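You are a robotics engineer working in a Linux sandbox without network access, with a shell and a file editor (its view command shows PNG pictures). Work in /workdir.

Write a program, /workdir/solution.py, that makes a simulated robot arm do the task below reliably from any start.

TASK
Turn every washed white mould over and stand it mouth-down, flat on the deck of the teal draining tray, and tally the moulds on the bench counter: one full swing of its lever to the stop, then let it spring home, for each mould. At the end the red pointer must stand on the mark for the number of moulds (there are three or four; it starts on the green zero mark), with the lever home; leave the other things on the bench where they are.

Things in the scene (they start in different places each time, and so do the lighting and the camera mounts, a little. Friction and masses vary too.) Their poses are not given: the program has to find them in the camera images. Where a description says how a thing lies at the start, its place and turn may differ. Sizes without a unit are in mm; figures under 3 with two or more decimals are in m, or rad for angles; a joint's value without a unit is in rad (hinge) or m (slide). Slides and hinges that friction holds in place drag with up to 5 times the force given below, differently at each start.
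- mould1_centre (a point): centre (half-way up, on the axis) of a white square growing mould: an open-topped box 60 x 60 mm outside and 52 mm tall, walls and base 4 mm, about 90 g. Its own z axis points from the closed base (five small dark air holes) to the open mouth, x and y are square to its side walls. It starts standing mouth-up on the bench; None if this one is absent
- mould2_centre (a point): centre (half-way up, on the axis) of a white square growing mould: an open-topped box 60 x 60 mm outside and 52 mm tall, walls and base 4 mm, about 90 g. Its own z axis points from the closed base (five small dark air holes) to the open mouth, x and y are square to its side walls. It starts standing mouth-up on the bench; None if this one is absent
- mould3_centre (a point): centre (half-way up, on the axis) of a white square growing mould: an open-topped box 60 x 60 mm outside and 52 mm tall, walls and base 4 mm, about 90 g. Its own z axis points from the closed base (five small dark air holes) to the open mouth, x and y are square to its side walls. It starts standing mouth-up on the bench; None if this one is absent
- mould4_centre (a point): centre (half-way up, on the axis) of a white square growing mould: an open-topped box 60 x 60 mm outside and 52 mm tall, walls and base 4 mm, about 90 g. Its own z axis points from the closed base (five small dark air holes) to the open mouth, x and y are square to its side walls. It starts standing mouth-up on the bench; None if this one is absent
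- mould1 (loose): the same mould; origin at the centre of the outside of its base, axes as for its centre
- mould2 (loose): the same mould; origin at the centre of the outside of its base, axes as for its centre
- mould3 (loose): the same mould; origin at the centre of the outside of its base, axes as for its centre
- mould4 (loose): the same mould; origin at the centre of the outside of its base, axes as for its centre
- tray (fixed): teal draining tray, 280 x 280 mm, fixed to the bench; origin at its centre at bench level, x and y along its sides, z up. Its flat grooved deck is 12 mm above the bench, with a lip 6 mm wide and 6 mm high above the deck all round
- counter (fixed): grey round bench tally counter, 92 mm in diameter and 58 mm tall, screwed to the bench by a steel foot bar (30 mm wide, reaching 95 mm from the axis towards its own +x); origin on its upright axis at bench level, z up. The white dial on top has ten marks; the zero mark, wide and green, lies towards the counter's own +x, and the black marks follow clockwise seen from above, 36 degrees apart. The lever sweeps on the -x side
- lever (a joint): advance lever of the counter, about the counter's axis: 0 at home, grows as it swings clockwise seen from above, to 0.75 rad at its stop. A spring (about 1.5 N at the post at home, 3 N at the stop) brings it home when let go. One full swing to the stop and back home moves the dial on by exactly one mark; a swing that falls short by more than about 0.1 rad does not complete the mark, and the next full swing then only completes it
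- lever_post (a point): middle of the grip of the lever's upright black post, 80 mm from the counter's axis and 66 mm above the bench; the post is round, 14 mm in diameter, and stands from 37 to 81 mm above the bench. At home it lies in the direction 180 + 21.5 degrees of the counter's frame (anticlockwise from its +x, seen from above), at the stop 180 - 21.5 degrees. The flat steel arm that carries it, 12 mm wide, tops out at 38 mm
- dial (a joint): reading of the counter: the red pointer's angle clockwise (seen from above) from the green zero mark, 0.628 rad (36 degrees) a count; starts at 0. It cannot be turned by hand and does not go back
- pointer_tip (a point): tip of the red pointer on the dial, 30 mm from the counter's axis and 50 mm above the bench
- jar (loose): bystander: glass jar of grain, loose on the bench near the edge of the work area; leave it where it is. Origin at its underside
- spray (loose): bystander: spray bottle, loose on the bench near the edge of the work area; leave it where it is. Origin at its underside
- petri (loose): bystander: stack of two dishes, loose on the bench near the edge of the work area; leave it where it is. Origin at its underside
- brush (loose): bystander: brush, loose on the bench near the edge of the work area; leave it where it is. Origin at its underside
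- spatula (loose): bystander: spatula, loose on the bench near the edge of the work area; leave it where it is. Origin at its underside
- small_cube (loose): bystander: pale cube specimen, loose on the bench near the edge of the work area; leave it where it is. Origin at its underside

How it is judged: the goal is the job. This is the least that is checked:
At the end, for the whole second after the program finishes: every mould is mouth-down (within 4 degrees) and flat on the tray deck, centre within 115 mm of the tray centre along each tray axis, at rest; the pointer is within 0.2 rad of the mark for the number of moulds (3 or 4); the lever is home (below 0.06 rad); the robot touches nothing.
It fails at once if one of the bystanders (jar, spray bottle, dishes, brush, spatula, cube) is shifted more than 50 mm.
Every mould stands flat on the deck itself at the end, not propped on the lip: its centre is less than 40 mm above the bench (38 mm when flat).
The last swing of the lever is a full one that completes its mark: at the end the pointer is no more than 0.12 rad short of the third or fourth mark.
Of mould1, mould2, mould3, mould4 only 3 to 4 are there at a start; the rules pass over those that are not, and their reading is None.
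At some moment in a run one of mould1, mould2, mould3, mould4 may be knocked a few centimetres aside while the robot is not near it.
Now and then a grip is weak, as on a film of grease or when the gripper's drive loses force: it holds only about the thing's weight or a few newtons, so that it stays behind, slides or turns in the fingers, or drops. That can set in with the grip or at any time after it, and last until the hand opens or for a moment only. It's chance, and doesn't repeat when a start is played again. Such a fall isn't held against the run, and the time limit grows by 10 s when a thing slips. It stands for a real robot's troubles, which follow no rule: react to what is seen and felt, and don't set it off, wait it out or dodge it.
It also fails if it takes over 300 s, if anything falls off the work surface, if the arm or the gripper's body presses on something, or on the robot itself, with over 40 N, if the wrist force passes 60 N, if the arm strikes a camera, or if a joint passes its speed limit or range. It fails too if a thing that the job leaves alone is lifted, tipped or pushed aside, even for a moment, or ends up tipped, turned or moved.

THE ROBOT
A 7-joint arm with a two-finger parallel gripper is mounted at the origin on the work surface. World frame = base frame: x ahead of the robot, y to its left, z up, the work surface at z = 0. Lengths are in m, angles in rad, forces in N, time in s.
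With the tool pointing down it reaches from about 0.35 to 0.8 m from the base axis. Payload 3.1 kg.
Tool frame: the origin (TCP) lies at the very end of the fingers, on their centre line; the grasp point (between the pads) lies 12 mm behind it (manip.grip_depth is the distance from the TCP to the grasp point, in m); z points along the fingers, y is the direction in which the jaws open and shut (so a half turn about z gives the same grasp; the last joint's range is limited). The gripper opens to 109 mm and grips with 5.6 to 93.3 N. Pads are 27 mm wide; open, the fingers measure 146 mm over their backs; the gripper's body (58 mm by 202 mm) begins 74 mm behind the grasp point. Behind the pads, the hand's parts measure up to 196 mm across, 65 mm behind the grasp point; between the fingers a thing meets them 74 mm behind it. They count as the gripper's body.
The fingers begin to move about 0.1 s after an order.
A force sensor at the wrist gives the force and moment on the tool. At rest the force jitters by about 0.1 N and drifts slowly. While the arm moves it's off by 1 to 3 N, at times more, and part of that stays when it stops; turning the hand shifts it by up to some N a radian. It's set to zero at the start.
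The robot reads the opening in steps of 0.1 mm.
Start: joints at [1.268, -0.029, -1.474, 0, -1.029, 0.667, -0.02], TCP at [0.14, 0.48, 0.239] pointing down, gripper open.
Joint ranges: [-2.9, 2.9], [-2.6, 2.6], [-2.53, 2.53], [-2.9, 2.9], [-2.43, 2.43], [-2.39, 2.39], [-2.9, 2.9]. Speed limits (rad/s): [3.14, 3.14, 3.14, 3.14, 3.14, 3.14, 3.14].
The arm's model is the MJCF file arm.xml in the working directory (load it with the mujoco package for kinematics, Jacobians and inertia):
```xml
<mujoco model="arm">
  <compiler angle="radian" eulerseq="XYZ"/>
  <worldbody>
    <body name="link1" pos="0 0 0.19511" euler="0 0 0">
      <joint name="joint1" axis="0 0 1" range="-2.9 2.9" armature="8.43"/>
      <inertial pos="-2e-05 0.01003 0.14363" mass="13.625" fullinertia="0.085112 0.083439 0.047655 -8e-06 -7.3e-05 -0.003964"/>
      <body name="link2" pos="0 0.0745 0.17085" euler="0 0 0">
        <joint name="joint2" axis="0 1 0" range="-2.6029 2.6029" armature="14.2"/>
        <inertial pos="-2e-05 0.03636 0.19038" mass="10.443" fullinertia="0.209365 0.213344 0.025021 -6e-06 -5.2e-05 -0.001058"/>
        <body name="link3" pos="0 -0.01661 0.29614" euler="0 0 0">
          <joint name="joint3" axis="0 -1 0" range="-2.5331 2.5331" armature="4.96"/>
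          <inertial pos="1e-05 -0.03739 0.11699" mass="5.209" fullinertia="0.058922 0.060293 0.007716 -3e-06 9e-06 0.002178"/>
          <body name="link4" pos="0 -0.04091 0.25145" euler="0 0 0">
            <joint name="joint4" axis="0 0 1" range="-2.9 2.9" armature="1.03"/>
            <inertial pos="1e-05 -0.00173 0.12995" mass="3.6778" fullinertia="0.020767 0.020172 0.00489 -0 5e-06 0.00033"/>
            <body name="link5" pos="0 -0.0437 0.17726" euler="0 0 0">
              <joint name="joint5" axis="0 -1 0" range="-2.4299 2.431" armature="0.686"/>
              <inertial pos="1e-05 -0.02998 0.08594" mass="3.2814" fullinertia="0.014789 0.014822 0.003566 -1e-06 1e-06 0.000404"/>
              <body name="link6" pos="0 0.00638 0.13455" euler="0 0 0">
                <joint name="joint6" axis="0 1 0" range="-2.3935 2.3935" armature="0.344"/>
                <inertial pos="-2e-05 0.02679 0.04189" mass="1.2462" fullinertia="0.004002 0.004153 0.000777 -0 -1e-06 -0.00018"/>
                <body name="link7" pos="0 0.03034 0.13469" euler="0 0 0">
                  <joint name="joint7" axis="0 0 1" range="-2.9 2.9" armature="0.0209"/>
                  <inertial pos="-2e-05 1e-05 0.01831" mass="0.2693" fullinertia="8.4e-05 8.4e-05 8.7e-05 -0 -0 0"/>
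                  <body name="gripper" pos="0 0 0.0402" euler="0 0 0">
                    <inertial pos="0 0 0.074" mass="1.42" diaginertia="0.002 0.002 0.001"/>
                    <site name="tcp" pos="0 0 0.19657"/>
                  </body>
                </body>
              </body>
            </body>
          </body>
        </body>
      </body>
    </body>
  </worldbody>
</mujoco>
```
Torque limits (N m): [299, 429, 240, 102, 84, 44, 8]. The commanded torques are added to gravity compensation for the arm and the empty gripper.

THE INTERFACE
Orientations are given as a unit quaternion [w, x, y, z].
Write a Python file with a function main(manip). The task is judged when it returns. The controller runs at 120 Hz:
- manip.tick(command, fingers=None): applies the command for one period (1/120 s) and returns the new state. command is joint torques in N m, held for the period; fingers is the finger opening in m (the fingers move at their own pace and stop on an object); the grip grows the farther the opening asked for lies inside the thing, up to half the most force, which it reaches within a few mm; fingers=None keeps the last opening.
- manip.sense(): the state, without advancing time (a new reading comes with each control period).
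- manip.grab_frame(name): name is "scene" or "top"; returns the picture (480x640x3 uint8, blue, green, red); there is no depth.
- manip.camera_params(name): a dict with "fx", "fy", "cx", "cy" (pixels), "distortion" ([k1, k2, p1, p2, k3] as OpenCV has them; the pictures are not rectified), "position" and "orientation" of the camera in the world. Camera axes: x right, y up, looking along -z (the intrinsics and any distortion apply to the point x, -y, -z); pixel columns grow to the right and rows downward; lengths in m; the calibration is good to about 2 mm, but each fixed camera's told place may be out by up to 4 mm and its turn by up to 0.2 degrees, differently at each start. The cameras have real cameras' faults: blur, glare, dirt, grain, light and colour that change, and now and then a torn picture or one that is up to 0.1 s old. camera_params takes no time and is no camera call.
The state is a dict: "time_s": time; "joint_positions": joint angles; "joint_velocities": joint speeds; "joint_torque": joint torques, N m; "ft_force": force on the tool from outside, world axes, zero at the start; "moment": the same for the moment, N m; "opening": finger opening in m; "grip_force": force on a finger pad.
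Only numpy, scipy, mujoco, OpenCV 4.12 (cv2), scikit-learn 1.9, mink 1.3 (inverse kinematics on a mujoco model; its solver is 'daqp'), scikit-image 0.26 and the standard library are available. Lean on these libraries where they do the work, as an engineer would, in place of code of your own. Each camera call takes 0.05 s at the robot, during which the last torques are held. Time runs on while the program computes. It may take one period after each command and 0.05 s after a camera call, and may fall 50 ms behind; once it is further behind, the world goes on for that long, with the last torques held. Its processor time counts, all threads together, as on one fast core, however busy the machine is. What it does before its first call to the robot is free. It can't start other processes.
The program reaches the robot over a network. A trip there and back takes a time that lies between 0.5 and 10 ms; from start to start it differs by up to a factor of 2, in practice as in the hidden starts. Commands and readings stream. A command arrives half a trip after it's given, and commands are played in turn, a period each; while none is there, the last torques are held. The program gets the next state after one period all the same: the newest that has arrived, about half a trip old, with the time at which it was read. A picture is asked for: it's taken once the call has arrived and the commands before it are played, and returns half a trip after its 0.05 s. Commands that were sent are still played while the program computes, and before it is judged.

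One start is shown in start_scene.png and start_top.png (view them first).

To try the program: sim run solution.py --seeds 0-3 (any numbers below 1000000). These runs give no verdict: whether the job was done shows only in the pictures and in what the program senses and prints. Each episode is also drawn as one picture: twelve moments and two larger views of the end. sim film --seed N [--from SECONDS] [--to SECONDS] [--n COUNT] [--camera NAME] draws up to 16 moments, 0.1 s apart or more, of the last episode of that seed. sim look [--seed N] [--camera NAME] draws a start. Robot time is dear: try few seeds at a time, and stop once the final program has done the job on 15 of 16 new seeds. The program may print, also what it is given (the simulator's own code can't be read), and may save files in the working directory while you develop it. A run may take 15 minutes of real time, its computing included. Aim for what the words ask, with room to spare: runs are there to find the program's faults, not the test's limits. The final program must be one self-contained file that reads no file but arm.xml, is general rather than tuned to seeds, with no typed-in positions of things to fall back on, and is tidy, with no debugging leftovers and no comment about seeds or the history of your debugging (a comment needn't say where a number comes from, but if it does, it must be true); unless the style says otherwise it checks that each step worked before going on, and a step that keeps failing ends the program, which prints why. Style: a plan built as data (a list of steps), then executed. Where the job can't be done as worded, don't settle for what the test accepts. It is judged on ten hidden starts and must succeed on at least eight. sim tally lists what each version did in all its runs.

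View /workdir/start_scene.png

View /workdir/start_top.png

```bash
cd /workdir; ls -la; cat arm.xml | head -5; sim --help; sim run --help; sim look --help; sim film --help; nproc; python -V
```

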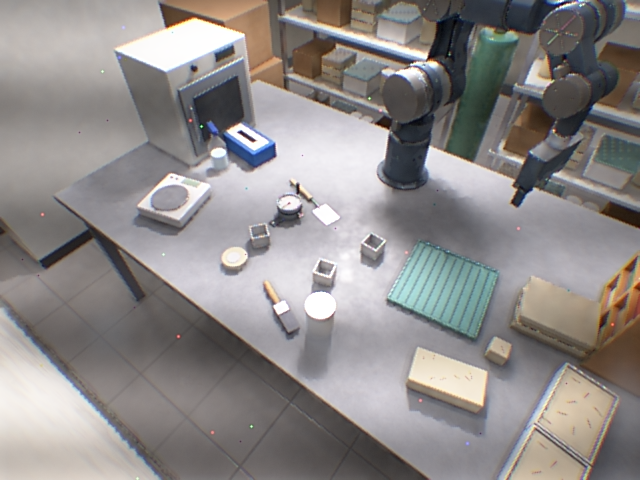

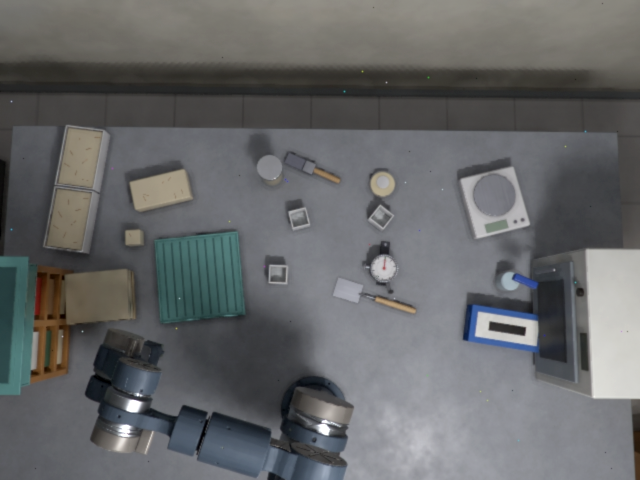

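```text
total 704
drwxr-xr-x  3 agent agent   4096 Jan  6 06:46 .
drwxr-xr-x 23 root  root    4096 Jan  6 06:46 ..
-rw-r--r--  1 agent agent   2431 Jan  1  1970 arm.xml
drwxr-xr-x  2 agent agent   4096 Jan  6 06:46 pics
-rw-r--r--  1 agent agent 397598 Jan  1  1970 start_scene.png
-rw-r--r--  1 agent agent 300811 Jan  1  1970 start_top.png
<mujoco model="arm">
  <compiler angle="radian" eulerseq="XYZ"/>
  <worldbody>
    <body name="link1" pos="0 0 0.19511" euler="0 0 0">
      <joint name="joint1" axis="0 0 1" range="-2.9 2.9" armature="8.43"/>
usage: sim [-h] {run,look,film,tally} ...

positional arguments:
  {run,look,film,tally}

options:
  -h, --help            show this help message and exit
usage: sim run [-h] [--seeds SEEDS] [--film] program

positional arguments:
  program

options:
  -h, --help     show this help message and exit
  --seeds SEEDS
  --film
usage: sim look [-h] [--seed SEED] [--camera CAMERA]

options:
  -h, --help       show this help message and exit
  --seed SEED
  --camera CAMERA
usage: sim film [-h] [--seed SEED] [--from START] [--to STOP] [--n N]
                [--camera CAMERA]

options:
  -h, --help       show this help message and exit
  --seed SEED
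  --from START
  --to STOP
  --n N
  --camera CAMERA
4
Python 3.13.15
```

```bash
cd /workdir; mkdir -p data; cat > grab.py <<'E'
import numpy as np, pickle, time, os
def main(manip):
    out={'cam':{n:manip.camera_params(n) for n in('top','scene')},'top':[],'scene':[]}
    s=manip.sense(); print(s, manip.grip_depth, [a for a in dir(manip) if a[0]!='_'])
    q0=np.array(s['joint_positions'])
    for i in range(4):
        for n in('top','scene'):
            out[n].append(manip.grab_frame(n))
            for k in range(3):
                s=manip.tick(200*np.array([3,3,2,.5,.4,.2,.02])*(q0-s['joint_positions'])-20*np.array([3,3,2,.5,.4,.2,.02])*np.array(s['joint_velocities']))
    print(out['cam'], s)
    k=0
    while os.path.exists(f'data/g{k}.pkl'): k+=1
    pickle.dump(out,open(f'data/g{k}.pkl','wb')); print('saved',k)
E
sim run grab.py --seeds 0-1; ls data pics; sim look --seed 2
```

```text
seed 0: ran (1.91 s)
  peaks (forces smoothed over 0.04 s; joint_speed as a share of its limit): {'wrist_N': 2.41, 'joint_speed': 0.04}
  printed:
    {'time_s': 0.0, 'joint_positions': array([ 1.26799895e+00, -2.15355387e-02, -1.48678821e+00,  1.19825498e-03,
           -1.03226073e+00,  6.67006953e-01, -1.99938365e-02]), 'joint_velocities': array([-7.89327941e-04, -3.27246853e-04, -6.51114197e-04, -2.55384885e-05,
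            3.70878730e-04,  1.20781892e-03,  1.20014258e-04]), 'joint_torque': array([-1.11067937e-02, -5.04417169e+01,  5.00554748e+01, -2.31597226e+00,
            4.32600236e+00,  9.11577040e-02,  1.22001083e-02]), 'ft_force': array([0., 0., 0.]), 'moment': array([-0.00328486, -0.00212477, -0.00494095]), 'grip_force': 0.0, 'opening': 0.109361} 0.0115 ['Unreachable', 'camera_params', 'grab_frame', 'grip_depth', 'sense', 'tick']
    {'top': {'fx': 605.6666666666666, 'fy': 605.1066666666666, 'cx': 320.26, 'cy': 234.05999999999997, 'distortion': array([0., 0., 0., 0., 0.]), 'position': array([ 0.32679466, -0.02160286,  2.00684619]), 'orientation': array([-0.7036163 , -0.04437231,  0.04497604,  0.70776575])}, 'scene': {'fx': 390.05, 'fy': 389.66, 'cx': 321.43, 'cy': 240.47, 'distortion': array([-5.334e-02,  6.130e-02,  9.000e-05,  2.300e-04, -2.032e-02]), 'position': array([1.20789105, 0.4742014 , 1.07289215]), 'orientation': array([0.41956898, 0.14985064, 0.29456744, 0.84542101])}} {'time_s': 0.6083, 'joint_positions': array([ 1.26799479e+00, -2.15651251e-02, -1.48672204e+00,  1.17731795e-03,
           -1.03221198e+00,  6.66987011e-01, -2.00025410e-02]), 'joint_velocities': array([-8.58737309e-05,  2.15128572e-05,  4.07105106e-05,  3.02932362e-04,
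           -3.78245507e-04, -2.71230882e-04,  3.72999006e-04]), 'joint_torque': array([ 1.39192130e-03, -4.81525674e+01,  4.95475729e+01, -2.64800244e+00,
            3.87198207e+00,  8.70448884e-02,  6.73981491e-03]), 'ft_force': array([-0.12437791, -0.26952285,  0.20473737]), 'moment': array([ 0.0106916 , -0.01504995, -0.0090282 ]), 'grip_force': 0.0, 'opening': 0.109361}
    saved 0
seed 1: ran (1.91 s)
  peaks (forces smoothed over 0.04 s; joint_speed as a share of its limit): {'wrist_N': 2.41, 'joint_speed': 0.04}
  printed:
    {'time_s': 0.0, 'joint_positions': array([ 1.26800315e+00, -2.15316889e-02, -1.48679407e+00,  1.19407352e-03,
           -1.03225954e+00,  6.67018064e-01, -2.00021398e-02]), 'joint_velocities': array([-6.74663384e-04, -3.60399329e-05,  8.44907653e-04,  6.52811408e-04,
            4.69307559e-04,  6.12620353e-04,  3.44663026e-04]), 'joint_torque': array([-9.32847045e-03, -5.04284845e+01,  5.00618361e+01, -2.30022055e+00,
            4.33778963e+00,  9.62398781e-02,  1.19929243e-02]), 'ft_force': array([0., 0., 0.]), 'moment': array([ 0.00487578, -0.01115555,  0.00330048]), 'grip_force': 0.0, 'opening': 0.109361} 0.0115 ['Unreachable', 'camera_params', 'grab_frame', 'grip_depth', 'sense', 'tick']
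    {'top': {'fx': 605.6666666666666, 'fy': 605.1066666666666, 'cx': 320.26, 'cy': 234.05999999999997, 'distortion': array([0., 0., 0., 0., 0.]), 'position': array([ 0.31176219, -0.01178528,  2.02949358]), 'orientation': array([-0.69836577, -0.04727645,  0.04544532,  0.7127306 ])}, 'scene': {'fx': 390.05, 'fy': 389.66, 'cx': 321.43, 'cy': 240.47, 'distortion': array([-5.334e-02,  6.130e-02,  9.000e-05,  2.300e-04, -2.032e-02]), 'position': array([1.20981924, 0.45220344, 1.036433  ]), 'orientation': array([0.43319847, 0.15534435, 0.29419492, 0.83764943])}} {'time_s': 0.6083, 'joint_positions': array([ 1.26799461e+00, -2.15648166e-02, -1.48672113e+00,  1.18203658e-03,
           -1.03222103e+00,  6.66989132e-01, -1.99997524e-02]), 'joint_velocities': array([-1.91943875e-04,  2.08353366e-05,  3.01287556e-04, -2.43801899e-04,
            4.01547275e-04, -1.15527779e-05,  5.87627066e-05]), 'joint_torque': array([ 4.19843395e-03, -4.81336589e+01,  4.95172457e+01, -2.63859041e+00,
            3.89755393e+00,  1.07292908e-01,  1.22466935e-02]), 'ft_force': array([0.0346322 , 0.32065358, 0.03307046]), 'moment': array([0.00133278, 0.00054283, 0.00409038]), 'grip_force': 0.0, 'opening': 0.109361}
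    saved 1
seed 0 drawn, picture: /workdir/pics/film_2_0.png
seed 1 drawn, picture: /workdir/pics/film_2_1.png
2 run
data:
g0.pkl
g1.pkl

pics:
film_2_0.png
film_2_1.png
picture: /workdir/pics/look_1.png
```

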